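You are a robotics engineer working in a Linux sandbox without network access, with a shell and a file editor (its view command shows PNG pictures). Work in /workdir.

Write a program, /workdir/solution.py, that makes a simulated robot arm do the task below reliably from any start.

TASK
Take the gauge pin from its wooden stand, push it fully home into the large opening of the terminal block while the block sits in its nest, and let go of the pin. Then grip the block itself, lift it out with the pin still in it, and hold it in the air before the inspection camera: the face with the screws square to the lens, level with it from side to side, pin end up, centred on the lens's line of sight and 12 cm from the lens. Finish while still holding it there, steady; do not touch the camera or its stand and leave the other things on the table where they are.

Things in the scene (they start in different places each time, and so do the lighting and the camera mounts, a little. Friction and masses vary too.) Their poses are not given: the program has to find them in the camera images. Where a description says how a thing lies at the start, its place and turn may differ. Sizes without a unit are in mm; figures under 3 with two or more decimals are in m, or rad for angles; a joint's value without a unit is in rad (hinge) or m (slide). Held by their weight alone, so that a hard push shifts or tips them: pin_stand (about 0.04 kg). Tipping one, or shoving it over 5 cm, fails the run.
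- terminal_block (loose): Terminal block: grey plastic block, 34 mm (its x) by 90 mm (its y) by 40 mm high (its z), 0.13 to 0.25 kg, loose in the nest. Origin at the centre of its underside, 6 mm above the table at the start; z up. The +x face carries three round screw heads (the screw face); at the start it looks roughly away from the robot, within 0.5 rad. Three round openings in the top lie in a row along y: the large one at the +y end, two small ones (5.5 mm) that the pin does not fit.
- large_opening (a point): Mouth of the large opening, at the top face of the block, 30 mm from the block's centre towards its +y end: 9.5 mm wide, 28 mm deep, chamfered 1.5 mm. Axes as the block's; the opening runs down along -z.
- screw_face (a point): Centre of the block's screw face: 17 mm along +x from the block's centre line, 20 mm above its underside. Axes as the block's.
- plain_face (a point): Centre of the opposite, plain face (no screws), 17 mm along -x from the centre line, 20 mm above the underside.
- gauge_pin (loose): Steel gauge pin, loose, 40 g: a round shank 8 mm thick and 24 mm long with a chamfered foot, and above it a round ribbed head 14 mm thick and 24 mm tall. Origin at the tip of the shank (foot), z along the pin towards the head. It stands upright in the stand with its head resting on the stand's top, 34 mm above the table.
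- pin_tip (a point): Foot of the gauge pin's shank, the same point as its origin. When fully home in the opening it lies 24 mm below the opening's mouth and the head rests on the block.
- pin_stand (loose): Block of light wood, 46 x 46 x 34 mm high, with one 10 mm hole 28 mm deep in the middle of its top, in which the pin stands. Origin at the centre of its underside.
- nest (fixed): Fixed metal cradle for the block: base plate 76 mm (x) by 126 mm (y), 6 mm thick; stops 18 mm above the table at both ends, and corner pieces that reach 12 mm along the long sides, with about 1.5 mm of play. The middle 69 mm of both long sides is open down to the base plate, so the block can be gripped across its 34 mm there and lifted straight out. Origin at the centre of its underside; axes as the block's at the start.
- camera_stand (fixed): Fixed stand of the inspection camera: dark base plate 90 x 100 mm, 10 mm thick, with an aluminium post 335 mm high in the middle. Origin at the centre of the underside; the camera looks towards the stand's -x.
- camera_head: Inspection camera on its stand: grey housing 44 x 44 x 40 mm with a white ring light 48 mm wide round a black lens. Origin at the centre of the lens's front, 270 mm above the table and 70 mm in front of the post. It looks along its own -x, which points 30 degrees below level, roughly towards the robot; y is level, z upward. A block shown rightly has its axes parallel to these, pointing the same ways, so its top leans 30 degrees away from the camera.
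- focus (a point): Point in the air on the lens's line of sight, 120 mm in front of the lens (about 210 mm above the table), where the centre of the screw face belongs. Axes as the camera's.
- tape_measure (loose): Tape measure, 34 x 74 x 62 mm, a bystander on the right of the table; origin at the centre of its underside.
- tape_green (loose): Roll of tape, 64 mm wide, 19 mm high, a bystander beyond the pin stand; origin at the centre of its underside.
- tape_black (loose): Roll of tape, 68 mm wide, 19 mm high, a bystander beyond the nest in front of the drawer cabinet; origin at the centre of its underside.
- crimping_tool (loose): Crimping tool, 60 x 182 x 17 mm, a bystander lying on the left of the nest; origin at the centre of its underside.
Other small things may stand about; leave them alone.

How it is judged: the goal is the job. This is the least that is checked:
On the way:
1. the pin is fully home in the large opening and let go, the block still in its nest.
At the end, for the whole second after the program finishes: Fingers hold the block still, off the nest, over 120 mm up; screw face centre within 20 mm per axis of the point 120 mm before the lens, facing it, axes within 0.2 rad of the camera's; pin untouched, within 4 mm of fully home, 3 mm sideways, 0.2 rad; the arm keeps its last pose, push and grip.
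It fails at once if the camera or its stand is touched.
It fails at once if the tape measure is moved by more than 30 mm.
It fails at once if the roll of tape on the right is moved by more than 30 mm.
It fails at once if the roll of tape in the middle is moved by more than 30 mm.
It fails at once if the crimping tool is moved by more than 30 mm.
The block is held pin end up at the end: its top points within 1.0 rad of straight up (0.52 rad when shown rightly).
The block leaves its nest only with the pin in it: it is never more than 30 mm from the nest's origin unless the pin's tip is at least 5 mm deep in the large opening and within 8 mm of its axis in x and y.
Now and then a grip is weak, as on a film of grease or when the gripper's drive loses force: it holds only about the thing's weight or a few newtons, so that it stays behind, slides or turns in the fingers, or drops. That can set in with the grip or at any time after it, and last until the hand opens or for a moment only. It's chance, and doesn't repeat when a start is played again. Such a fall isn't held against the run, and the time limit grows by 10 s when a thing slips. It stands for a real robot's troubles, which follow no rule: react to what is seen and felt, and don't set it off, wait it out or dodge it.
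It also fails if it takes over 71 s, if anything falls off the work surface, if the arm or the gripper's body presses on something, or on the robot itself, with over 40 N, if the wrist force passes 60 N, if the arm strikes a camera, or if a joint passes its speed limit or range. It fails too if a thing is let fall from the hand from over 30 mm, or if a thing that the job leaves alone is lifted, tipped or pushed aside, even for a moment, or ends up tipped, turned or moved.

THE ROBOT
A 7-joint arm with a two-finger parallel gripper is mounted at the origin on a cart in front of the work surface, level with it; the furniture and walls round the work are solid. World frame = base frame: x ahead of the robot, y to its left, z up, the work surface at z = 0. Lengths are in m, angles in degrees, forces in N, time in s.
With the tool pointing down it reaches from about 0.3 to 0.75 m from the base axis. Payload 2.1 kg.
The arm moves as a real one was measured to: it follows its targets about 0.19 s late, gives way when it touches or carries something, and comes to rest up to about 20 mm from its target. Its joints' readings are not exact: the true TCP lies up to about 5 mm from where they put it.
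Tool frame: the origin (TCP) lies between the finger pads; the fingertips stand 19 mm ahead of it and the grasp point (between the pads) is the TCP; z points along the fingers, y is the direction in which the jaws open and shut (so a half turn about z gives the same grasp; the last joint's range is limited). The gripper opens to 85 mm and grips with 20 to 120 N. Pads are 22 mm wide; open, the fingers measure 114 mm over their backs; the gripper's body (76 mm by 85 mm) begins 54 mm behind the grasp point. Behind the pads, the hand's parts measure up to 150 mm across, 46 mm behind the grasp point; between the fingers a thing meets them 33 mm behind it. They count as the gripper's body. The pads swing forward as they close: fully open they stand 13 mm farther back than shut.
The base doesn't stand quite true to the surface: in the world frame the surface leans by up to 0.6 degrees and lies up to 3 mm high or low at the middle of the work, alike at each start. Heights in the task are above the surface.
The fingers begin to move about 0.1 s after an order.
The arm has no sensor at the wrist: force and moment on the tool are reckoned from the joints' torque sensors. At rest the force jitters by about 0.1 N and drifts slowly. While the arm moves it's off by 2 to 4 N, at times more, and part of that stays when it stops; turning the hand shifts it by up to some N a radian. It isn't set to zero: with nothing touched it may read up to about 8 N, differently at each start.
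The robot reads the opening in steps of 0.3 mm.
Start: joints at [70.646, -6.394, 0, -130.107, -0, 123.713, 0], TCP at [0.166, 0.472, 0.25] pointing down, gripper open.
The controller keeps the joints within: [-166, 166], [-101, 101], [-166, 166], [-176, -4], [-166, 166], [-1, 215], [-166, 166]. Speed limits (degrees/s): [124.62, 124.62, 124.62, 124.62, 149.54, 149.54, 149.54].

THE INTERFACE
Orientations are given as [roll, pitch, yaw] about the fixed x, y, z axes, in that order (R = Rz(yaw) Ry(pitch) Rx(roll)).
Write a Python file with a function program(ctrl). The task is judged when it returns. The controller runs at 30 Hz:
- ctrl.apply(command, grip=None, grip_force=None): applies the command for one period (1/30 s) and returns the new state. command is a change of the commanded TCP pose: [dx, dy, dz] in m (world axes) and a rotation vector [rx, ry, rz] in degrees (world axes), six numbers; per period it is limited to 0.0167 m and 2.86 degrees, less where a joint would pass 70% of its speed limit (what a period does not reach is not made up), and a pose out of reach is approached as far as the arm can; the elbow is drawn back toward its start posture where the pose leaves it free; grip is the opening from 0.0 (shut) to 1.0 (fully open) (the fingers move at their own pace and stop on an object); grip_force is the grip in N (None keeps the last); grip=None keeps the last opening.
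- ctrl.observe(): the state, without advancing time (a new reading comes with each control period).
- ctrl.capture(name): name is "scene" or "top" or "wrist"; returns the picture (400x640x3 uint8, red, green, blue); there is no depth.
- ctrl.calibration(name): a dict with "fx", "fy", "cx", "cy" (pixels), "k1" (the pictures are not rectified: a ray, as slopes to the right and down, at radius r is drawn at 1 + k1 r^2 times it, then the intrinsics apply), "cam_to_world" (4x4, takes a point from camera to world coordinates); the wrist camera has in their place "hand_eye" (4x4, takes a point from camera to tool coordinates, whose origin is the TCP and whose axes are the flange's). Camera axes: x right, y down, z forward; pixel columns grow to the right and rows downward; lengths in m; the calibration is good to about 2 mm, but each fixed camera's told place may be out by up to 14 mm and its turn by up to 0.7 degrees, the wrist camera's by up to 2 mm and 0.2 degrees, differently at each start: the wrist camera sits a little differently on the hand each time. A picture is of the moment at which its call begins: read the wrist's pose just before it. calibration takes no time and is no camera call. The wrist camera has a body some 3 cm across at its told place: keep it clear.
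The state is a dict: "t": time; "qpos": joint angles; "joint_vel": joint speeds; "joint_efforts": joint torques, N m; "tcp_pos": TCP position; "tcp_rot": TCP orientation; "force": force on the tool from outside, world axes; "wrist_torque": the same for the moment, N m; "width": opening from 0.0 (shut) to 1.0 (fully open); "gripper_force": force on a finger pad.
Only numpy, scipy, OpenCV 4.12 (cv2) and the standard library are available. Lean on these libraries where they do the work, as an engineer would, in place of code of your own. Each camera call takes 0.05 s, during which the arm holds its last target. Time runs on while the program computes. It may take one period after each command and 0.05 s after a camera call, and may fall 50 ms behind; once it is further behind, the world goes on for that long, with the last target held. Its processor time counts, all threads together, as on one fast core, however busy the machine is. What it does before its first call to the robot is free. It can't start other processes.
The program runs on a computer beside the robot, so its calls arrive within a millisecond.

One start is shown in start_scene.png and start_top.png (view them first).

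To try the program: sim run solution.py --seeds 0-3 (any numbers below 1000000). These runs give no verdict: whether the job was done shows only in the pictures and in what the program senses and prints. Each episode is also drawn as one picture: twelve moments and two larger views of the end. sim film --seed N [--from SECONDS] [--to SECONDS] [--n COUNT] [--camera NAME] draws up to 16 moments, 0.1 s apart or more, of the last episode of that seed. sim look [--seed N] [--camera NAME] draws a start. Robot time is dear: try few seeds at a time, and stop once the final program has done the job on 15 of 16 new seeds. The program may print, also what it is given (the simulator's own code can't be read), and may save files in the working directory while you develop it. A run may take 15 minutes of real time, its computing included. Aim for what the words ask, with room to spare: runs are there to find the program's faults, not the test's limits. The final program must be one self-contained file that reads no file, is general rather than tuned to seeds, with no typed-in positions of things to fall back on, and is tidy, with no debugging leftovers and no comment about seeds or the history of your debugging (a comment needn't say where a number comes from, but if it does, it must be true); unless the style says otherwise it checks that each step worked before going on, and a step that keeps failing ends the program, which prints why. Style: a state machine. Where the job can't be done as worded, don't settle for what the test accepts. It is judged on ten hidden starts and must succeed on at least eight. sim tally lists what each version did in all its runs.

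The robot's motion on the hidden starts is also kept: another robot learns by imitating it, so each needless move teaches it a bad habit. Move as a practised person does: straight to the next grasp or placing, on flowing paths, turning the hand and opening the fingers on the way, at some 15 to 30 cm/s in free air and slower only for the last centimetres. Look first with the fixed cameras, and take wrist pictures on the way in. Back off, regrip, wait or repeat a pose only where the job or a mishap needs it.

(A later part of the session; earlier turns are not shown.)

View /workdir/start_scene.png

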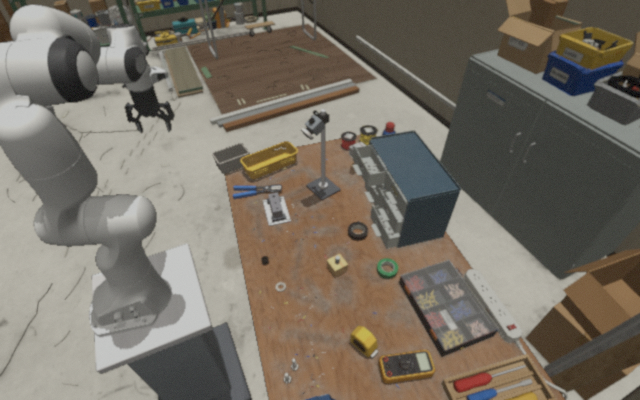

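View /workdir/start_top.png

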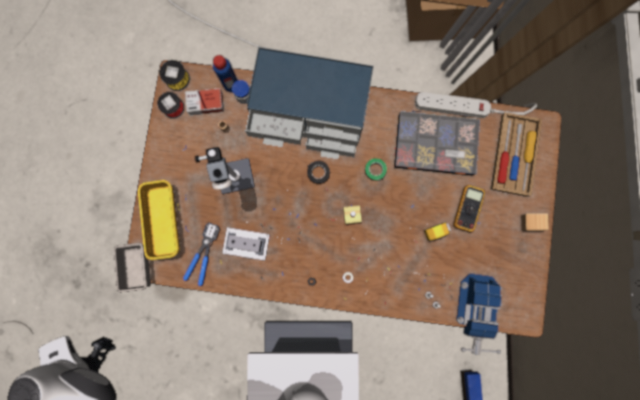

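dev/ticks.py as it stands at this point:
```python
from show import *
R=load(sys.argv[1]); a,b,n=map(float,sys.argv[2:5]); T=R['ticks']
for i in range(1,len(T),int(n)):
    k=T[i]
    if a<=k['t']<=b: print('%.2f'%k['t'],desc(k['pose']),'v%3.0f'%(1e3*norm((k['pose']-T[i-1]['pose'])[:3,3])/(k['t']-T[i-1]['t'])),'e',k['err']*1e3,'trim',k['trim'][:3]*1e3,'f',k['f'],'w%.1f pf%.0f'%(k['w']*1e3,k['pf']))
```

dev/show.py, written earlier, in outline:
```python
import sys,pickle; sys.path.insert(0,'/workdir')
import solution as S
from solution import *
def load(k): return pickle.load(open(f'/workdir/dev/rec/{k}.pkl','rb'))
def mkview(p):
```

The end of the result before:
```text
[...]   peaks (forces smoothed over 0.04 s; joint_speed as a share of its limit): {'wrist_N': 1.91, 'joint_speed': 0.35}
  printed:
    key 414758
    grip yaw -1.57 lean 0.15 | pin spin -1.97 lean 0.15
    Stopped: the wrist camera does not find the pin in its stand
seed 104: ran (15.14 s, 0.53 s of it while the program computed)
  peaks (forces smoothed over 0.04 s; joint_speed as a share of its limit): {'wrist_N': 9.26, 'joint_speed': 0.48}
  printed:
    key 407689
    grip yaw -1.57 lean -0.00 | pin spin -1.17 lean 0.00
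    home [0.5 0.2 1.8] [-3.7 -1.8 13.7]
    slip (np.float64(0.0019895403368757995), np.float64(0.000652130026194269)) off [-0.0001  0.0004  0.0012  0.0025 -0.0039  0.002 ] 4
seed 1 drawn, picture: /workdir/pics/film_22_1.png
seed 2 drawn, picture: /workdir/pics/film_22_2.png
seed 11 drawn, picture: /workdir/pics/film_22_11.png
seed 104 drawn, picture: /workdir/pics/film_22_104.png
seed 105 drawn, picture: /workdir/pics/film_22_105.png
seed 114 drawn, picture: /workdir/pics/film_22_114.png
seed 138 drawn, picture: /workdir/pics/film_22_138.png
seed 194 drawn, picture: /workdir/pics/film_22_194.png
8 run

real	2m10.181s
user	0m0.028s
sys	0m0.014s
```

```bash
cd /workdir; python3 dev/show.py 414758 | grep -v BLOCK; echo; python3 dev/show.py 430251 | tail -n 52; echo;  python3 dev/show.py 425069 | tail -n 22; python3 dev/ticks.py 425069 10.3 13 3;  python3 dev/show.py 413899 | grep POST
python3 dev/show.py 414758 1 11 13 16; mv dev/a.png dev/1.png; python3 dev/show.py 430251 1 -9 -6 -3; mv dev/a.png dev/2.png;  python3 dev/show.py 425069 1 -10 -8 -4; mv dev/a.png dev/3.png; python3 dev/show.py 413899 1 -8 -6 -3; python3 -c "
import cv2,numpy as np;cv2.imwrite('dev/a.png',np.vstack([cv2.imread(f'dev/{k}.png') for k in '123a']))"
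```

View /workdir/dev/a.png

```text
0 0.00 NEST   1.00 ok   [468.1 126.9   0.    0.   -0.   -1.1] [0.3 0.4 0. ]
0 0.00 STAND  0.85 ok   [ 622.  -159.7   -0.    -0.    -0.    -8.3] [0.4 0.3 0. ]
0 0.00 POST   0.80 ok   [615.8 175.2   0.   -0.    0.   18.2] [0.3 0.4 0. ]
8 2.58 NEST   0.59 ok T [482.4 130.2   1.1  -0.   -0.1  -0.4] [0.8 0.2 1.3]
9 2.90 NEST   0.72 ok T [482.2 129.5   1.4  -0.   -0.2  -0.4] [0.4 0.2 0.9]
10 3.22 NEST   1.00 ok T [479.4 128.8   1.   -0.1  -0.3  -0.5] [0.2 0.2 0.7]
11 3.53 NEST   0.99 ok T [477.7 128.3   0.3  -0.1  -0.3  -0.5] [0.1 0.2 0.6]
12 3.85 NEST   1.00 ok T [476.7 128.2   0.7  -0.1  -0.3  -0.6] [0.1 0.2 0.7]
13 4.17 NEST   0.80 ok T [475.1 128.1  -0.2   0.1  -0.4  -0.5] [0.4 0.4 1.2]

23 7.66 PIN    0.73 ok   [   0.7    1.3   47.6 -179.9    1.1    0. ] [0.3 0.1 0.6]
23 7.66 PIN    0.83 -- T [   0.7    1.4   47.6 -179.9    1.     0. ] [ 6.   0.5 10. ]
23 7.66 NEST   1.00 ok T [600.8  69.7  -2.4  -0.   -0.1  26.9] [0.1 0.1 0.6]
23 7.66 BLOCK  0.76 ok   [ 0.1  0.3  6.  -0.   0.  -0.2] [0.1 0.2 0. ]
24 7.97 PIN    0.41 --   [   0.7    1.3   47.6 -179.9    1.1    0. ] [0.3 0.2 0.6]
24 7.97 PIN    0.42 -- T [   0.7    1.3   47.6 -179.9    1.1    0. ] [ 6.   0.5 10. ]
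24 7.97 NEST   1.00 ok T [601.   70.   -2.2   0.   -0.1  26.9] [0.1 0.1 0.4]
24 7.97 BLOCK  0.90 ok   [-0.1  0.5  6.  -0.   0.  -0.2] [0.1 0.1 0. ]
25 8.29 PIN    0.63 ok   [   0.8    1.4   47.7 -179.9    1.1    0.1] [0.3 0.1 0.6]
25 8.29 PIN    0.69 -- T [   0.7    1.3   47.6 -179.9    1.1    0. ] [ 6.   0.5 10. ]
25 8.29 NEST   1.00 ok T [600.8  70.2  -2.3  -0.   -0.1  26.9] [0.1 0.1 0.4]
25 8.29 BLOCK  0.91 ok   [-0.1  0.5  6.  -0.   0.  -0.2] [0.1 0.1 0. ]
26 9.74 NEST   1.00 ok T [600.5  70.7  -2.1  -0.1  -0.1  26.9] [0.1 0.1 0.3]
26 9.74 BLOCK  0.72 ok   [-0.2  0.5  6.  -0.   0.  -0.2] [0.1 0.1 0. ]
26 9.74 PIN    0.71 ok   [-0.1 31.4 16.1 -0.   0.   0. ] [0.1 0.2 0.2]
27 10.06 NEST   0.96 ok T [600.5  70.5  -1.9  -0.1  -0.1  26.9] [0.1 0.1 0.3]
27 10.06 BLOCK  0.64 ok   [-0.2  0.5  6.  -0.   0.  -0.2] [0.1 0.1 0. ]
27 10.06 PIN    0.71 ok   [ 0.  31.3 16.1 -0.  -0.  -0. ] [0.1 0.2 0.2]
28 10.38 NEST   1.00 ok T [599.6  70.8  -1.8   0.   -0.2  27. ] [0.1 0.1 0.3]
28 10.38 BLOCK  0.77 ok   [-0.1  0.4  6.  -0.   0.  -0.1] [0.1 0.1 0. ]
28 10.38 PIN    0.65 ok   [ 0.1 31.1 16.1 -0.   0.   0. ] [0.1 0.3 0.2]
29 10.69 NEST   1.00 ok T [599.6  71.   -1.5   0.1  -0.1  27. ] [0.1 0.1 0.3]
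29 10.69 BLOCK  0.59 ok   [-0.2  0.5  6.  -0.   0.  -0. ] [0.1 0.1 0. ]
29 10.69 PIN    0.41 --   [ 0. 30. 16.  0.  0.  0.] [0.7 0.7 0.2]
30 11.24 BLOCK  0.88 ok T [ -3.7   1.1  37.2 179.7  -0.2  89.7] [0.3 0.2 0.4]
30 11.24 PIN    0.43 --   [ 0. 30. 16.  0.  0.  0.] [0.7 0.7 0.2]
31 11.56 BLOCK  0.84 ok   [ -3.7   1.1  36.4 179.8  -0.2  89.8] [0.3 0.1 0.4]
31 11.56 BLOCK  0.97 -- T [ -3.7   1.1  37.2 179.7  -0.2  89.7] [ 4.5  0.5 10. ]
31 11.56 PIN    0.47 --   [ 0. 30. 16.  0.  0.  0.] [0.7 0.7 0.2]
32 11.88 BLOCK  0.92 ok   [ -4.    1.1  36.1 179.7  -0.1  89.8] [0.2 0.1 0.3]
32 11.88 PIN    0.47 --   [ 0. 30. 16.  0.  0.  0.] [0.7 0.7 0.2]
33 12.19 BLOCK  0.97 ok   [ -4.    1.1  35.9 179.6  -0.1  89.9] [0.1 0.1 0.3]
33 12.19 PIN    0.41 --   [ 0. 30. 16.  0.  0.  0.] [0.7 0.7 0.2]
34 12.51 BLOCK  0.97 ok   [ -4.2   1.1  35.6 179.6  -0.1  89.9] [0.1 0.1 0.3]
34 12.51 PIN    0.48 --   [ 0. 30. 16.  0.  0.  0.] [0.7 0.7 0.2]
35 12.82 BLOCK  0.92 ok   [ -4.2   1.2  35.4 179.6  -0.1  90. ] [0.1 0.1 0.3]
35 12.82 PIN    0.46 --   [ 0. 30. 16.  0.  0.  0.] [0.7 0.7 0.2]
36 13.14 BLOCK  0.92 ok   [ -4.2   1.2  35.3 179.6  -0.1  90. ] [0.1 0.1 0.3]
36 13.14 POST   0.91 ok T [637.4 311.1   1.1  -0.6   0.3   8.2] [0.6 0.4 0.6]
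36 13.14 PIN    0.46 --   [ 0. 30. 16.  0.  0.  0.] [0.7 0.7 0.2]
37 13.46 BLOCK  0.99 ok   [ -4.3   1.2  35.2 179.6  -0.1  90. ] [0.1 0.1 0.3]
37 13.46 POST   0.84 ok T [637.7 310.6   1.2  -0.6   0.2   8.3] [0.5 0.3 0.5]
37 13.46 PIN    0.39 --   [ 0. 30. 16.  0.  0.  0.] [0.7 0.7 0.2]
38 13.78 BLOCK  0.96 ok   [ -4.3   1.2  35.1 179.6  -0.1  90. ] [0.1 0.1 0.3]
38 13.78 POST   0.85 ok T [637.8 310.5   1.4  -0.6   0.1   8.3] [0.4 0.2 0.4]
38 13.78 PIN    0.43 --   [ 0. 30. 16.  0.  0.  0.] [0.7 0.7 0.2]
39 14.09 BLOCK  0.96 ok   [ -4.3   1.3  35.  179.6  -0.1  90.1] [0.1 0.1 0.3]
39 14.09 POST   0.87 ok T [637.8 310.5   1.4  -0.6   0.1   8.3] [0.4 0.2 0.4]
39 14.09 PIN    0.32 --   [ 0. 30. 16.  0.  0.  0.] [0.7 0.7 0.2]
40 14.41 BLOCK  0.97 ok   [ -4.3   1.3  35.  179.6  -0.1  90.1] [0.1 0.1 0.3]
40 14.41 POST   0.90 ok T [637.6 310.5   1.5  -0.6   0.1   8.4] [0.4 0.2 0.3]
40 14.41 PIN    0.46 --   [ 0. 30. 16.  0.  0.  0.] [0.7 0.7 0.2]

26 9.96 BLOCK  0.75 ok   [-0.2  0.4  6.  -0.  -0.   0.3] [0.1 0.2 0. ]
26 9.96 PIN    0.71 ok   [ 0.3 30.7 16.  -0.   0.   0. ] [0.3 0.2 0.2]
27 10.28 NEST   0.59 ok T [537.9  92.9  -0.1   0.2   0.1   1.8] [0.2 0.1 0.5]
27 10.28 BLOCK  0.79 ok   [-0.   0.5  6.  -0.  -0.   0. ] [0.1 0.1 0. ]
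27 10.28 PIN    0.65 ok   [ 0.2 30.4 16.  -0.   0.   0. ] [0.3 0.1 0.2]
28 10.59 NEST   0.62 ok T [537.8  92.2  -0.5  -0.    0.2   1.8] [0.3 0.1 0.5]
28 10.59 BLOCK  0.45 --   [-0.   0.5  6.  -0.  -0.   0. ] [0.2 0.2 0. ]
28 10.59 PIN    0.15 --   [ 0. 30. 16.  0.  0.  0.] [0.7 0.7 0.2]
29 10.91 NEST   0.68 ok T [537.5  90.1  -0.6  -0.1   0.1   1.8] [0.2 0.1 0.5]
29 10.91 BLOCK  0.27 --   [-0.   0.5  6.  -0.  -0.   0. ] [0.3 0.3 0. ]
30 11.22 NEST   0.72 ok T [537.6  89.7  -0.9  -0.2   0.    1.8] [0.2 0.1 0.4]
30 11.22 BLOCK  0.27 --   [-0.   0.5  6.  -0.  -0.   0. ] [0.4 0.4 0. ]
30 11.22 PIN    0.07 --   [ 0. 30. 16.  0.  0.  0.] [0.7 0.7 0.2]
31 11.54 NEST   0.95 ok T [537.3  88.   -1.1  -0.3   0.    1.5] [0.1 0.1 0.4]
31 11.54 BLOCK  0.26 --   [-0.   0.5  6.  -0.  -0.   0. ] [0.4 0.4 0. ]
31 11.54 PIN    0.18 --   [ 0. 30. 16.  0.  0.  0.] [0.7 0.7 0.2]
32 11.86 NEST   0.92 ok T [536.2  87.4  -1.9  -0.3  -0.    1.6] [0.1 0.1 0.4]
32 11.86 BLOCK  0.28 --   [-0.   0.5  6.  -0.  -0.   0. ] [0.5 0.5 0. ]
32 11.86 PIN    0.25 --   [ 0. 30. 16.  0.  0.  0.] [0.7 0.7 0.2]
33 12.18 NEST   0.92 ok T [536.2  87.2  -2.3  -0.4  -0.1   1.6] [0.1 0.1 0.4]
33 12.18 BLOCK  0.40 --   [-0.   0.5  6.  -0.  -0.   0. ] [0.5 0.5 0. ]
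33 12.18 PIN    0.25 --   [ 0. 30. 16.  0.  0.  0.] [0.7 0.7 0.2]
10.43 [ 522.2  112.5   76.5 -179.4  -13.2  -23.5] v 78 e [-1.6  1.1 -2.6 -2.3 -1.3 11.3] trim [ 5.  -3.3  4.8] f [3.6 0.6 2.6] w56.0 pf0
10.53 [ 515.1  107.    77.1 -179.5  -11.2  -28. ] v 96 e [ -4.4   0.2  -4.    6.4  16.  -25.1] trim [ 4.5 -3.3  4.3] f [ 3.  -1.1  3.6] w56.0 pf0
10.68 [ 506.   104.7   78.7 -178.9   -7.2  -37.2] v 54 e [ -5.1  -2.2  -5.    1.9  24.  -22.6] trim [ 4.  -3.4  3.8] f [4.3 2.2 4.2] w56.0 pf2
10.78 [ 501.8  104.9   80.2 -179.    -4.7  -42. ] v 44 e [ -6.2  -6.9  -6.9   2.7  24.9 -29.3] trim [ 3.5 -3.9  3.3] f [5.5 4.1 5.7] w56.0 pf4
10.88 [ 498.   104.7   81.2 -178.8   -1.9  -47.8] v 43 e [ -7.8 -11.   -8.1   3.   28.5 -35.4] trim [ 2.9 -4.4  2.7] f [5.1 6.7 8.2] w56.0 pf4
11.03 [485.7  92.5  78.6 179.8   3.  -57.5] v181 e [ -4.7 -10.1  -7.6  -1.1   9.  -13.5] trim [ 2.2 -5.2  2. ] f [ 4.1 -2.8  2.2] w56.0 pf0
11.12 [482.7  78.   73.9 179.2   4.9 -62.4] v134 e [-0.6  0.5 -3.3  8.3 -9.4 -6.5] trim [ 1.8 -5.5  1.4] f [ 1.7 -4.4  2.3] w56.0 pf0
11.22 [487.3  72.6  69.6 179.6   7.2 -67.5] v 73 e [-0.7  6.7  1.3 -3.9 -9.7 23.7] trim [ 1.7 -5.   1.4] f [ 2.2 -4.8  1.5] w56.0 pf0
11.38 [496.8  77.6  68.7 179.3   9.8 -73.4] v 84 e [  0.5   5.1   3.5  13.6  -4.7 -16.7] trim [ 1.7 -4.7  1.7] f [ 2.5 -4.6  2.1] w56.0 pf0
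11.47 [504.1  84.4  70.2 179.4  12.1 -78.2] v106 e [  1.8   0.6   1.9  26.4  -4.  -45.1] trim [ 1.8 -4.6  1.9] f [ 0.1 -3.8  3. ] w56.0 pf0
11.62 [521.4  87.1  69.7 179.6  16.3 -86.7] v131 e [  3.3  -1.6  -0.3  13.3  -4.9 -30.5] trim [ 2.2 -4.8  2. ] f [ 0.4 -4.7  3.1] w56.0 pf0
11.72 [533.1  81.5  65.2 179.5  17.  -89.1] v125 e [ 1.3  5.9  0.5  0.9 -7.1  5.1] trim [ 2.7 -4.4  2. ] f [ 2.3 -5.7  2.4] w56.0 pf0
11.82 [537.5  82.7  58.7 179.7  16.9 -89. ] v 83 e [ 0.1  8.9  2.1  1.  -4.9 12.8] trim [ 2.7 -3.9  2.4] f [ 2.2 -4.8  0.4] w56.0 pf0
11.97 [536.3  92.2  50.2 179.7  17.1 -88.7] v 67 e [ 0.8 -1.   2.  -1.2 -5.2  2.3] trim [ 2.9 -3.6  3.1] f [ 1.7 -2.4 -0.1] w56.0 pf0
12.07 [536.9  92.2  46.6 179.8  17.  -88.9] v 47 e [ 0.7 -3.9  0.4 -2.1 -3.8  3.6] trim [ 3.4 -4.7  3.6] f [ 1.7 -1.3  0.5] w56.0 pf0
12.18 [537.3  86.8  43.2 179.9  16.9 -88.9] v 64 e [-0.5  0.2 -0.6 -0.  -1.4  8.1] trim [ 3.3 -5.3  3.4] f [ 2.1 -3.  -0. ] w56.0 pf0
12.32 [536.2  84.5  41.  179.9  16.9 -88.8] v 18 e [-0.   4.7  0.7 -0.4 -3.   6.6] trim [ 3.1 -4.1  3.6] f [ 2.5 -4.1  0.3] w56.0 pf0
12.43 [ 536.5   88.1   41.3 -179.9   17.   -88.5] v 39 e [-0.1  1.7  0.6 -1.5 -1.1  2.8] trim [ 3.1 -3.   4. ] f [ 2.7 -3.9  0.3] w56.0 pf0
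12.53 [ 536.7   89.8   41.4 -179.8   16.9  -88.2] v  3 e [-0.5 -1.3  0.1 -2.6  1.5 -1.9] trim [ 3.1 -3.   4. ] f [ 2.6 -4.   0. ] w56.0 pf0
12.62 [ 537.1   89.1   41.7 -179.7   16.9  -88.2] v 21 e [-0.5 -1.   0.1 -1.5  1.7 -3.3] trim [ 3.1 -3.   4. ] f [ 3.4 -4.2  5.7] w43.4 pf60
12.72 [ 537.3   88.8   42.3 -179.7   16.8  -88.2] v  1 e [-1.1 -0.4 -0.9 -0.5  4.  -1.3] trim [ 3.1 -3.   4. ] f [ 3.2 -3.9 -0.2] w42.2 pf86
12.88 [ 537.2   88.9   42.3 -179.7   16.8  -88.2] v  0 e [-1.1 -0.5 -0.9  0.1  4.  -1.7] trim [ 2.5 -3.2  3.5] f [ 3.6 -4.1  0.1] w42.2 pf86
12.97 [ 537.2   88.8   42.3 -179.7   16.8  -88.3] v  0 e [-1.1 -0.4 -0.9  0.3  3.7 -1.2] trim [ 1.9 -3.5  3. ] f [ 3.7 -3.9 -0.4] w42.2 pf86
0 0.00 POST   0.78 ok   [619.9  64.8   0.    0.   -0.    9. ] [0.4 0.4 0. ]
```

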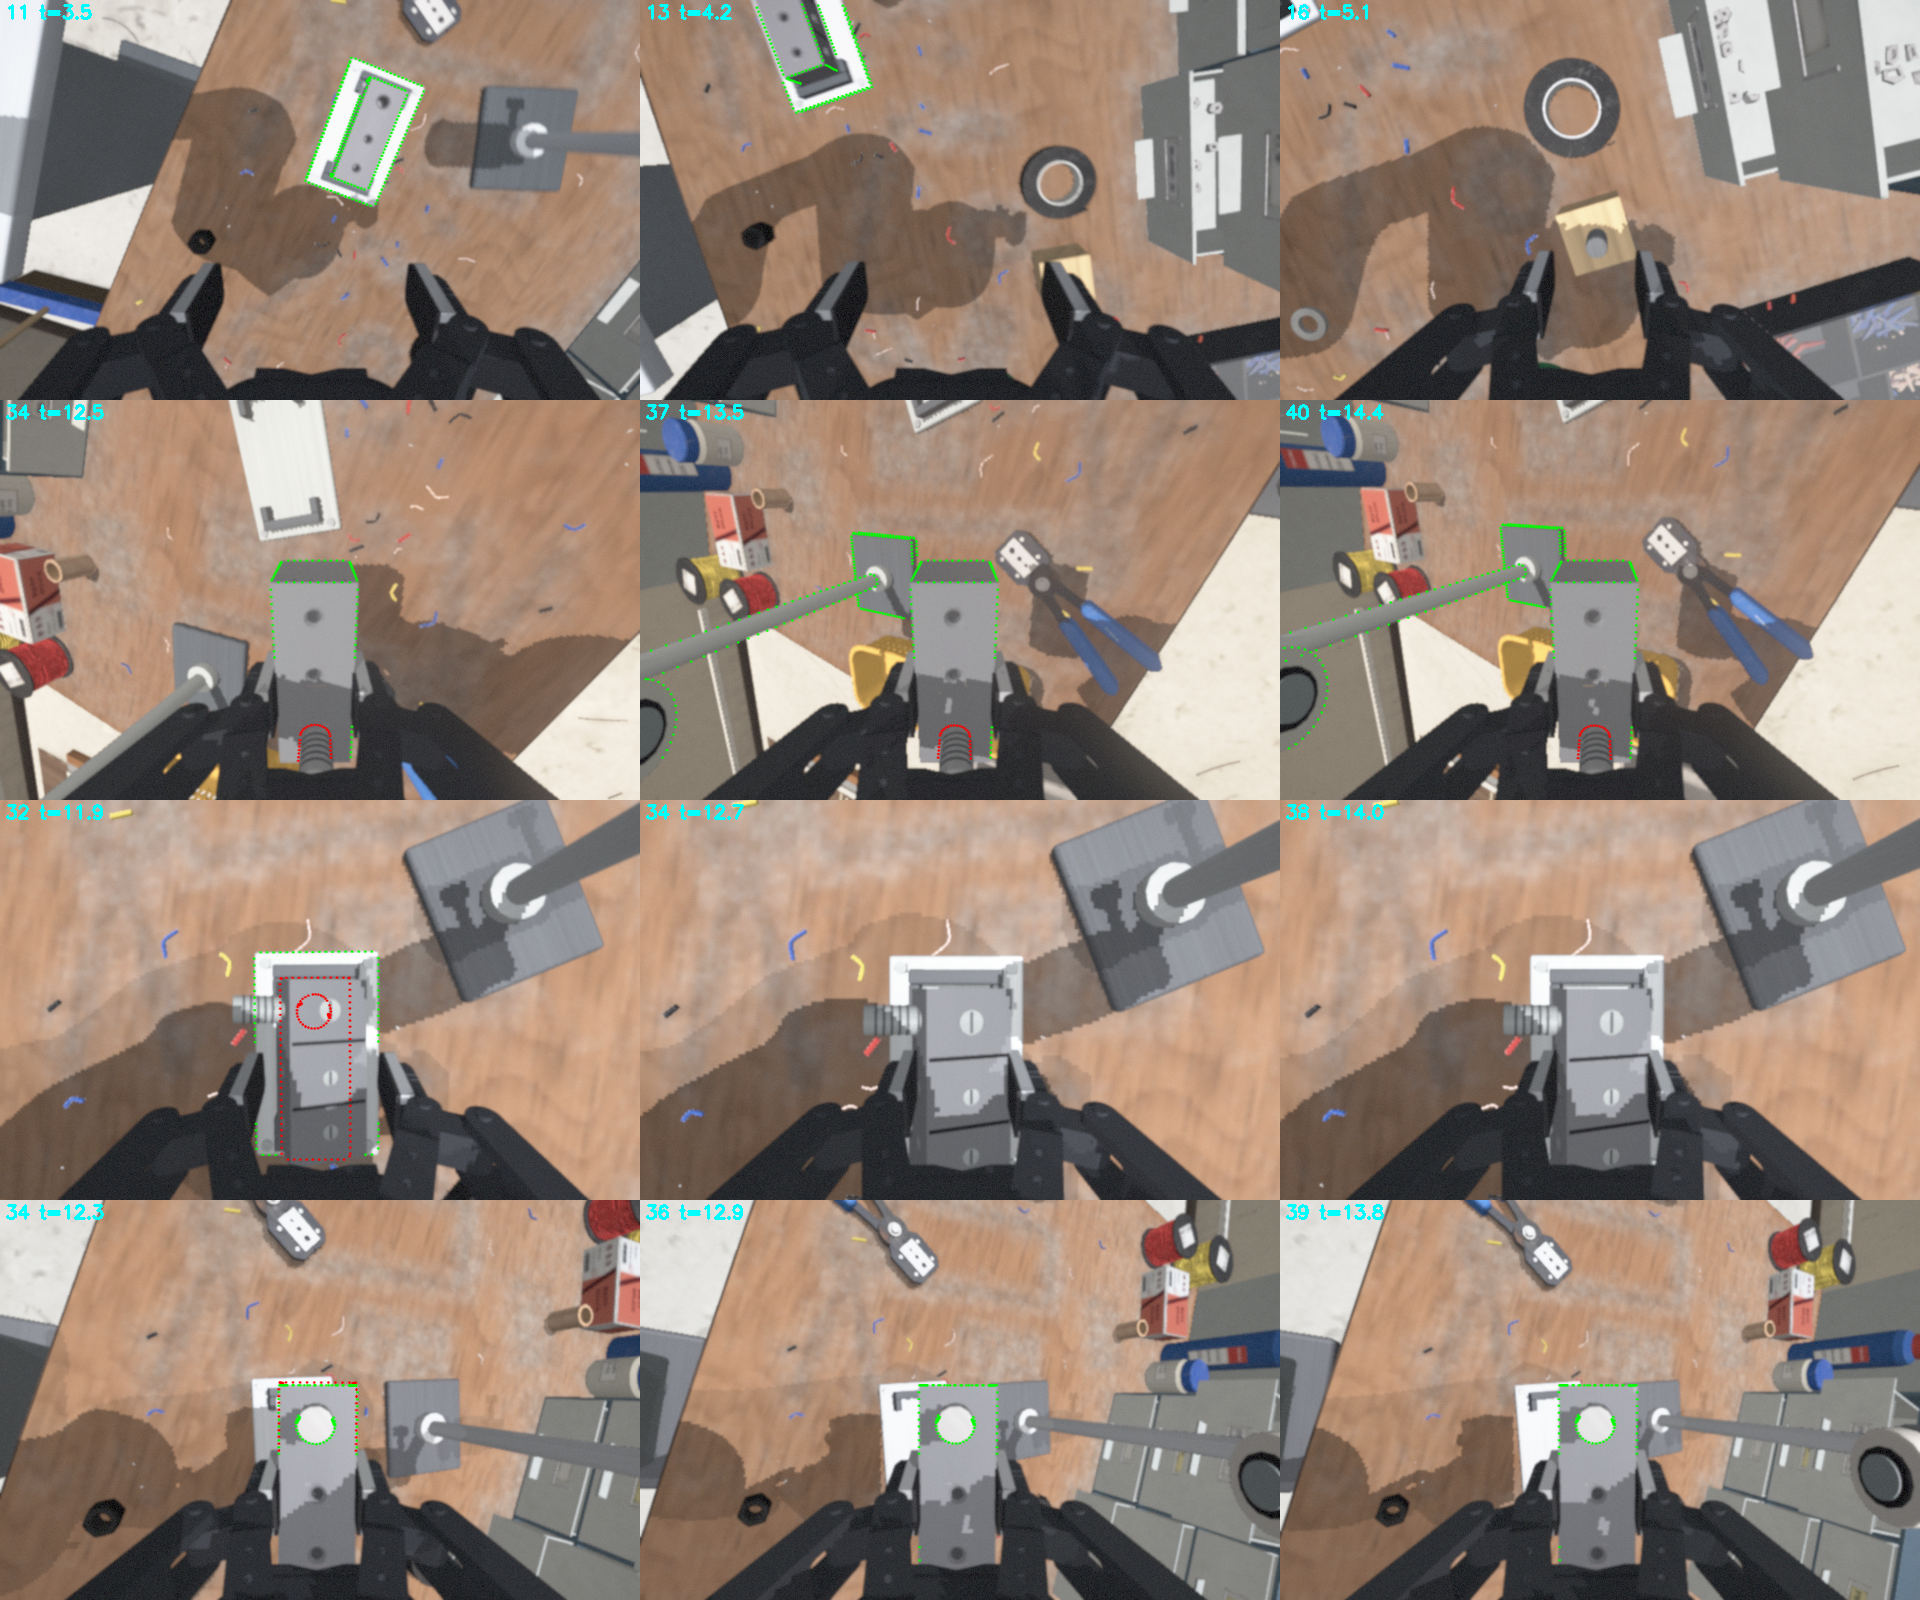

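```bash
cd /workdir; cat > dev/ins.py <<'E'
from show import *
for key in sys.argv[1:]:
    R=load(key);T=R['ticks'];F=R['fits']
    held=[f for f in F if f['name']=='PIN' and f['ok'] and f['pose'][2,2]<0];tt=R['pics'][held[-1]['pic']][1]['t'];h=held[-1]
    b=[f for f in F if f['name']=='BLOCK' and f['ok'] and f['pose'][2,2]>0 and R['pics'][f['pic']][1]['width']<.2][-1];H=b['parent']@b['pose']@PIN_IN_BLOCK
    print(key,'prior',desc(held[0]['p0']),'held',desc(h['pose']),[round(float(f['sup']),2) for f in F if f['name']=='PIN' and f['pose'][2,2]<0 and f['sup'] is not None and f['c0'][2,2]<5e-5])
    for k in [k for k in T if k['w']<.02 and k['t']>tt-1][::4]:
        d=inv(H)@k['pose']@h['pose']
        if d[2,3]<.034 and norm(d[:2,3])<.02: print('  %.2f'%k['t'],d[:3,3]*1e3,k['f']@H[:3,:3])
E
python3 dev/ins.py 430251 413899 425390 425069; PYTHONPATH=dev python3 -c "
from show import *
for k in load('430251')['ticks'][-75::4]: print('%.2f'%k['t'],np.degrees(k['q']),k['err']*1e3)"; python3 dev/show.py 425390 4 18 20 22 24 26 28; mv dev/a.png dev/1.png; python3 dev/show.py 413899 4 17 19 21 23 24 25;python3 -c "
import cv2,numpy as np;cv2.imwrite('dev/a.png',np.vstack([cv2.imread(f'dev/{k}.png') for k in '1a']))"
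```

View /workdir/dev/a.png

```text
430251 prior [  -0.3    0.1   47.1 -180.     0.     0.1] held [   0.8    1.4   47.7 -179.9    1.1    0.1] [0.76, 0.8, 0.93, 0.83, 0.93, 0.73, 0.41, 0.63]
  8.12 [-1.1 -0.  27.9] [ 1.5 -2.9  0.2]
  8.26 [-1.1 -0.1 25.8] [ 1.2 -2.3  0.7]
  8.44 [ 1.  -0.7 27.3] [ 1.1 -2.4  0.4]
  8.57 [ 0.8 -0.6 25.4] [ 0.8 -2.6  0.5]
  8.71 [ 0.5 -0.5 19.4] [ 0.8 -2.3  0.7]
  8.84 [-0.1 -0.3 12.3] [ 0.6 -1.9  0.5]
  8.97 [ 0.1 -0.4  8.3] [ 0.3 -1.2  0.2]
  9.11 [ 0.4 -0.5  5.4] [ 0.2 -2.1  0.5]
  9.24 [ 0.  -0.4  0.7] [ 0.7 -1.9  1.6]
  9.38 [ 1.4 -1.  -1. ] [-0.7 -1.1  4.6]
  9.51 [ 1.3 -1.  -1.1] [-0.4 -0.9  7.9]
  9.64 [ 2.  -1.2 -0.8] [ 0.7 -1.5  1. ]
413899 prior [ -6.    1.   48.5 179.7  -8.9   0. ] held [ -3.1   0.2  50.5 179.8  -6.5   0. ] [0.6, 0.79, 0.84, 0.78, 0.69, 0.69]
  7.79 [-0.5  1.  33.8] [-2.5  0.6  0.8]
  7.97 [-0.8 -0.1 26.6] [-2.4  0.1 -0.7]
  8.11 [ 0.3 -2.2 26.7] [-1.7 -0.1  0.3]
  8.24 [ 0.7  0.2 24.9] [-1.9  0.2  0.4]
  8.38 [ 0.6  0.6 20. ] [-2.6  1.   0.8]
  8.51 [ 0.3 -0.8 13.2] [-2.6  0.9 -0.1]
  8.64 [ 0.1 -0.4  8.1] [-2.8 -0.   0.1]
  8.78 [0.5 0.4 4.8] [-2.2  0.5  0.6]
  8.91 [0.5 0.1 0.7] [-2.1  0.7  2.4]
  9.04 [ 0.8 -0.5 -3.1] [-3.5  0.1  8. ]
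  9.18 [ 2.  -0.6 -2.9] [-1.1  0.2  1.4]
Traceback (most recent call last):
  File "/workdir/dev/ins.py", line 4, in <module>
    held=[f for f in F if f['name']=='PIN' and f['ok'] and f['pose'][2,2]<0];tt=R['pics'][held[-1]['pic']][1]['t'];h=held[-1]
                                                                                          ~~~~^^^^
IndexError: list index out of range
Traceback (most recent call last):
  File "<string>", line 2, in <module>
    from show import *
  File "/workdir/dev/show.py", line 2, in <module>
    import solution as S
  File "/workdir/solution.py", line 9, in <module>
    import cv2
ModuleNotFoundError: No module named 'cv2'
```

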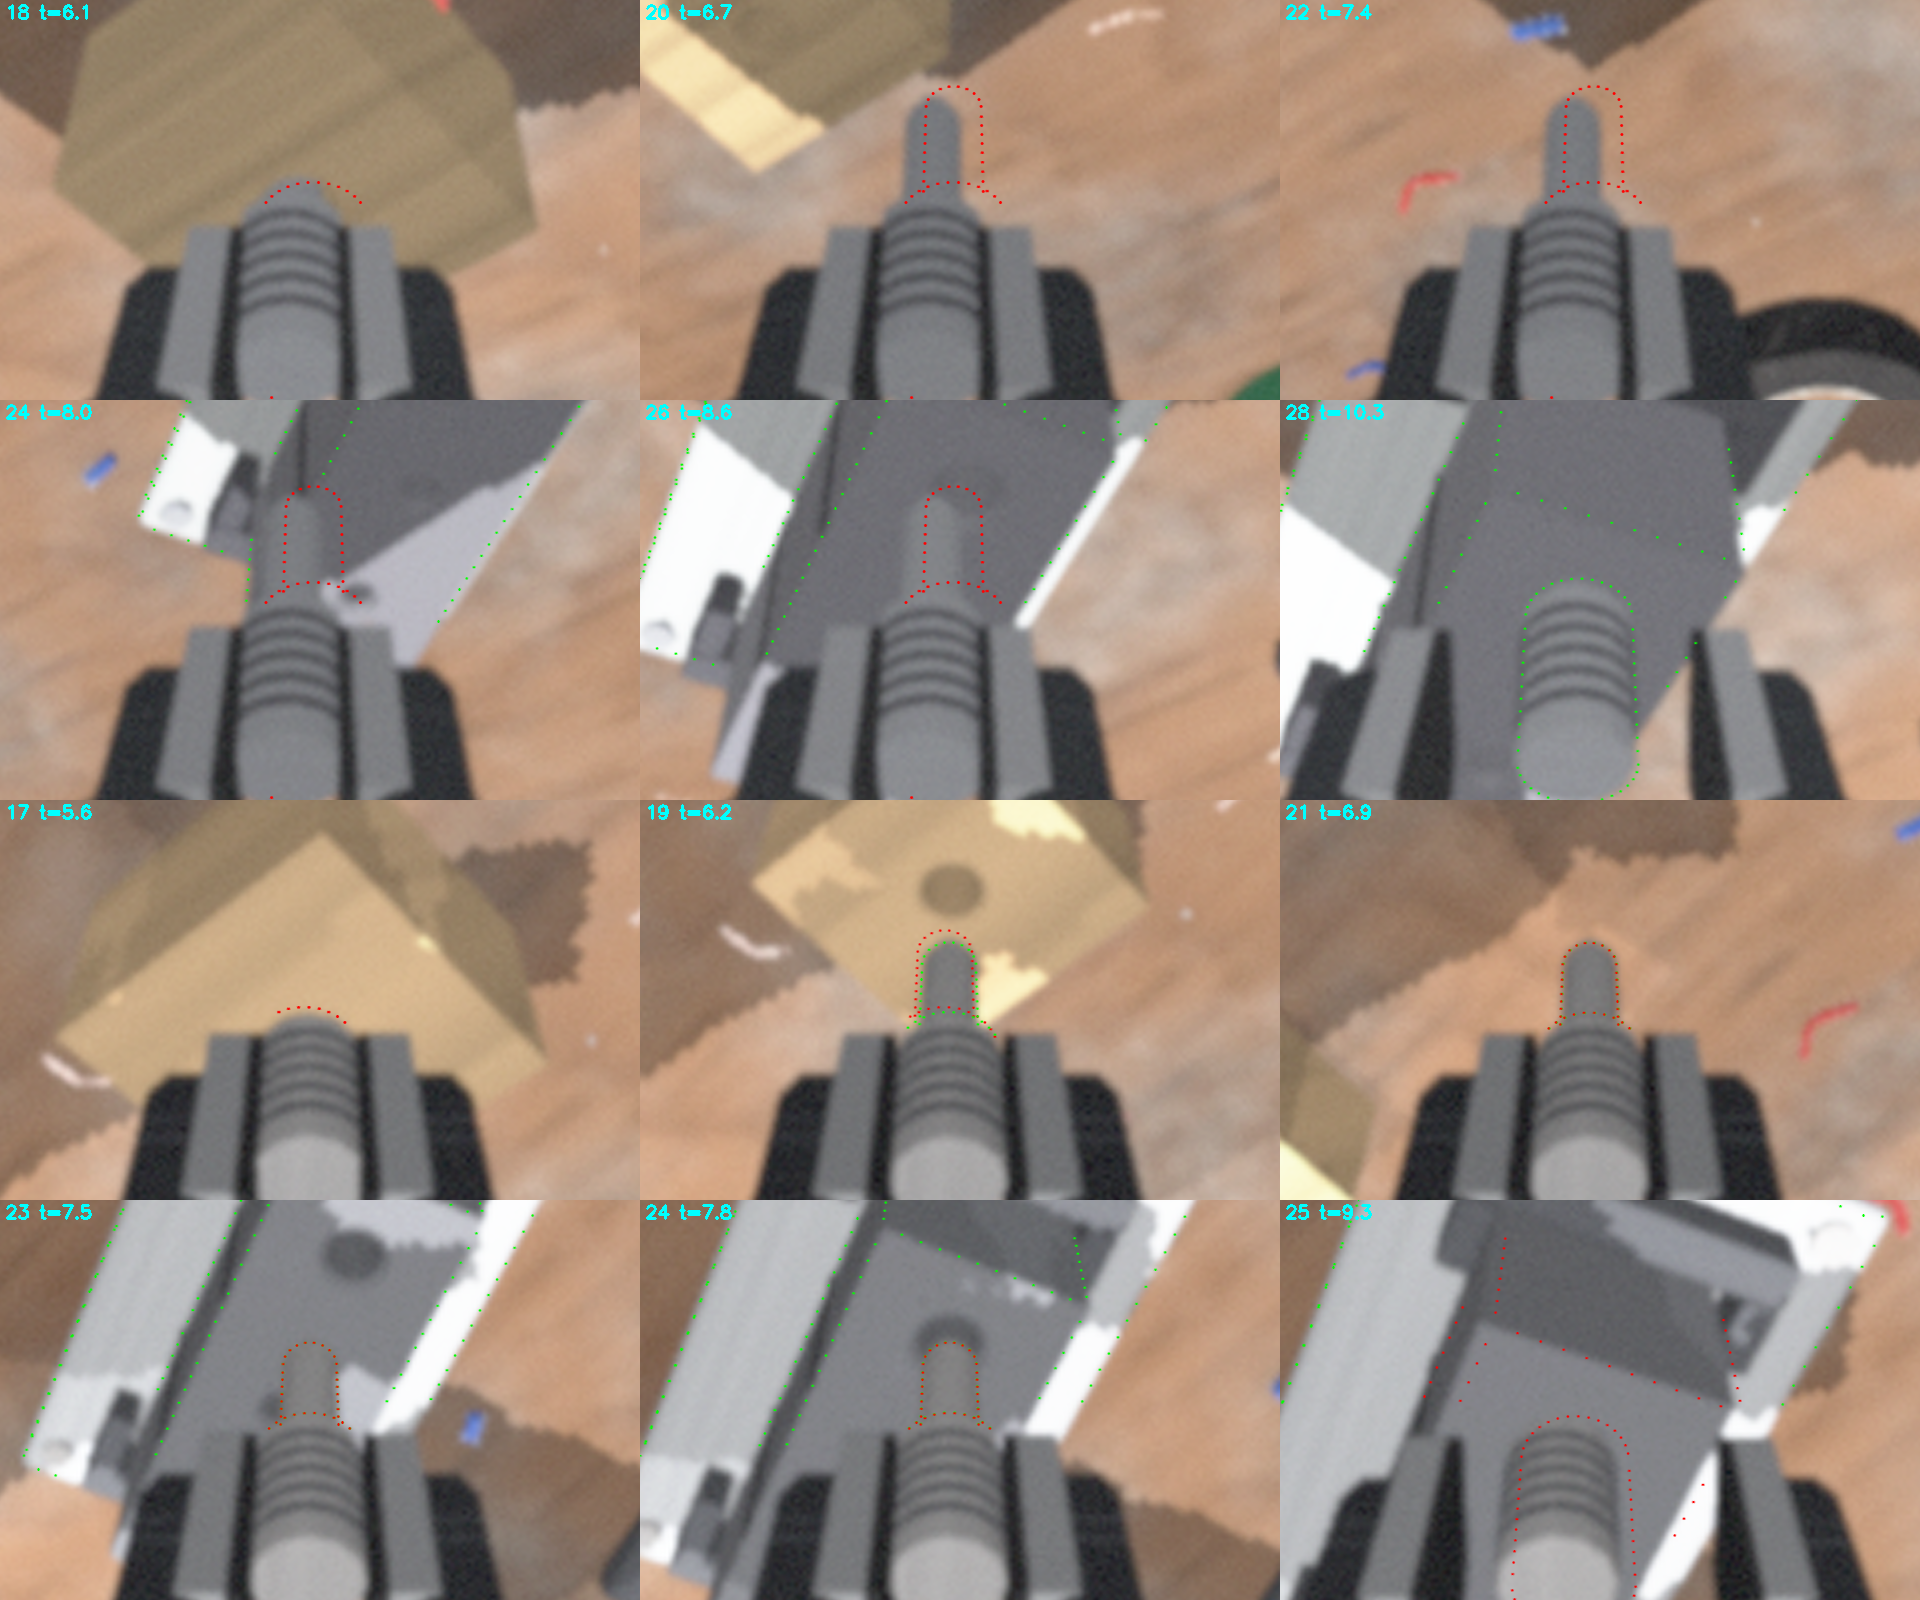

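```bash
cd /workdir/dev; python3 -c "
from show import *
for k in load('430251')['ticks'][-75::5]: print('%.2f'%k['t'],np.degrees(k['q']),k['err']*1e3)"
cat > prof.py <<'E'
from show import *
cols=[]
for key in '440414 430251 423694 407574 425069 413899 425390 407689'.split():
    R=load(key);F=R['fits'];st=[f for f in F if f['name']=='STAND' and f['ok']][-1];h=[f for f in F if f['name']=='PIN'][0];o=[]
    for i,T in ((st['pic'],None),(st['pic']+4,h['p0'])):
        v=mkview(R['pics'][i]);P=st['pose']@PIN_IN_STAND if T is None else v.tool@T
        e=carry(inv(P),v.eye);d=unit(e*[1,1,0]);s=np.cross(UP,d)
        z,y=np.meshgrid(np.arange(-.005,.080,.0001),np.arange(-.011,.011,.0001),indexing='ij')
        im=v.sample(v.project(carry(P,z[...,None]*UP+y[...,None]*s+.007*d)));g=cv2.GaussianBlur(im[:,90:130].mean((1,2))[:,None],(1,0),0,sigmaY=3)[:,0]
        r=[round(z[k,0]*1e3,1) for k in range(280,560) if g[k]==g[k-10:k+11].min() and min(g[k-15],g[k+15])-g[k]>4]
        w=(im[:,100:120,0]-im[:,100:120,2]).mean(1)/(im[:,100:120,0]+im[:,100:120,2]).mean(1);dw=np.gradient(cv2.GaussianBlur(w[:,None],(1,0),0,sigmaY=6)[:,0])
        on=lambda p:(e+(p-e)*(.007-e@d)/((p-e)@d))[2]*1e3
        print(key,'stand' if T is None else 'hand ',np.array(r),'low %.1f exp %.1f'%(z[dw[:400].argmin(),0]*1e3,on(.004*d) if T is not None else 24),'top %.1f exp %.1f'%(z[550+dw[550:].argmax(),0]*1e3,on(-.007*d+.048*UP)))
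        o.append(im[...,::-1].astype('u1'))
    cols.append(np.vstack(o))
cv2.imwrite('a.png',np.hstack(cols))
E
python3 prof.py
```

View /workdir/dev/a.png

```text
11.68 [   7.    27.6    0.  -115.9    0.5  143.5 -110.4] [ 0.2 -0.4  2.2 -2.9 -3.  -1.6]
11.84 [   7.    25.     0.  -116.3    0.5  141.8 -109.8] [-1.4 -0.4  0.5 -1.1  1.2  0.4]
12.06 [   7.6   19.1    0.6 -122.     1.2  143.1 -108.1] [ 1.8  4.4 -3.6  0.8 -0.8  2.1]
12.28 [  10.6    9.5    2.5 -134.1    2.3  152.7 -100.3] [-0.  -1.5 -4.   3.3  2.5 -2.1]
12.44 [  12.5    2.1    4.1 -143.5    0.8  160.4  -92.1] [  7.   -0.9  -6.1   8.8 -22.6 -24.8]
12.66 [  11.3   -2.9    8.4 -151.   -10.6  169.2  -73.6] [  1.9  17.1   5.2  23.1 -47.2 -37.3]
12.82 [   8.5   -5.7   14.1 -152.5  -18.4  170.5  -60.8] [ -2.7  23.3  11.8  15.1 -77.1 -51.7]
13.04 [   7.8   -8.6   19.  -152.5  -20.6  168.1  -52.8] [ -3.2  22.5  11.2   8.7 -80.9 -37.7]
13.26 [   8.6   -9.8   20.7 -151.7  -20.6  166.   -50.1] [ -4.4  23.   10.7   6.8 -76.8 -22.7]
13.43 [   9.3   -9.9   21.3 -150.9  -20.9  164.7  -49. ] [ -4.9  24.2  11.9   6.6 -75.7 -21.2]
13.64 [   9.7   -9.9   22.  -150.2  -22.5  164.   -46.9] [ -2.9  20.4  11.    8.2 -67.6 -21.3]
13.86 [   9.8   -9.9   22.  -150.1  -24.2  164.   -45. ] [ -3.   19.9  10.1   7.8 -59.9 -13.1]
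14.03 [   9.9   -9.9   22.  -150.1  -25.1  164.   -43.8] [ -2.4  19.1  10.1   7.8 -57.   -8.8]
14.24 [  10.    -9.9   22.  -150.1  -26.6  164.3  -42. ] [ -1.8  16.6   9.5   4.3 -50.2  -2.8]
14.41 [  10.1  -10.    22.  -150.1  -27.8  164.5  -40.7] [ -1.4  14.6   8.8   2.8 -43.9  -2.8]
440414 stand [28.7 31.8 35.5 38.8 42.2] low 24.7 exp 24.0 top 66.2 exp 66.9
440414 hand  [30.5 34.  37.4 40.8 44.3] low 11.4 exp 6.4 top 66.6 exp 66.6
430251 stand [43.5] low 27.0 exp 24.0 top 68.0 exp 68.4
430251 hand  [39.9 43.4] low 8.6 exp 6.6 top 66.8 exp 67.4
423694 stand [36.  39.2 42.8] low 25.6 exp 24.0 top 67.4 exp 67.6
423694 hand  [33.4 37.  40.5 44. ] low 11.6 exp 6.5 top 78.9 exp 67.2
407574 stand [36.  39.8 43.1] low 26.0 exp 24.0 top 68.3 exp 68.3
407574 hand  [34.2 37.9 41.4 45. ] low 11.7 exp 6.5 top 68.6 exp 67.2
425069 stand [28.8 32.4 36.  39.4 42.9] low 25.3 exp 24.0 top 58.8 exp 58.8
425069 hand  [29.4 32.8 36.4 39.9 43.4] low 7.8 exp 3.8 top 66.7 exp 58.7
413899 stand [28.6 32.2 35.7 39.2 42.8] low 25.3 exp 24.0 top 60.9 exp 61.8
413899 hand  [29.5 33.  36.6 40.  43.5] low 8.9 exp 4.9 top 62.2 exp 62.2
425390 stand [29.4 32.9 36.4 40.  43.5] low 25.3 exp 24.0 top 58.4 exp 58.6
425390 hand  [30.3 33.7 37.1 40.7 44.2] low 9.5 exp 3.8 top 58.5 exp 58.8
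407689 stand [35.2 38.4 41.9] low 24.9 exp 24.0 top 65.3 exp 67.2
407689 hand  [33.3 37.1 40.6] low 8.9 exp 6.5 top 64.5 exp 66.9
```

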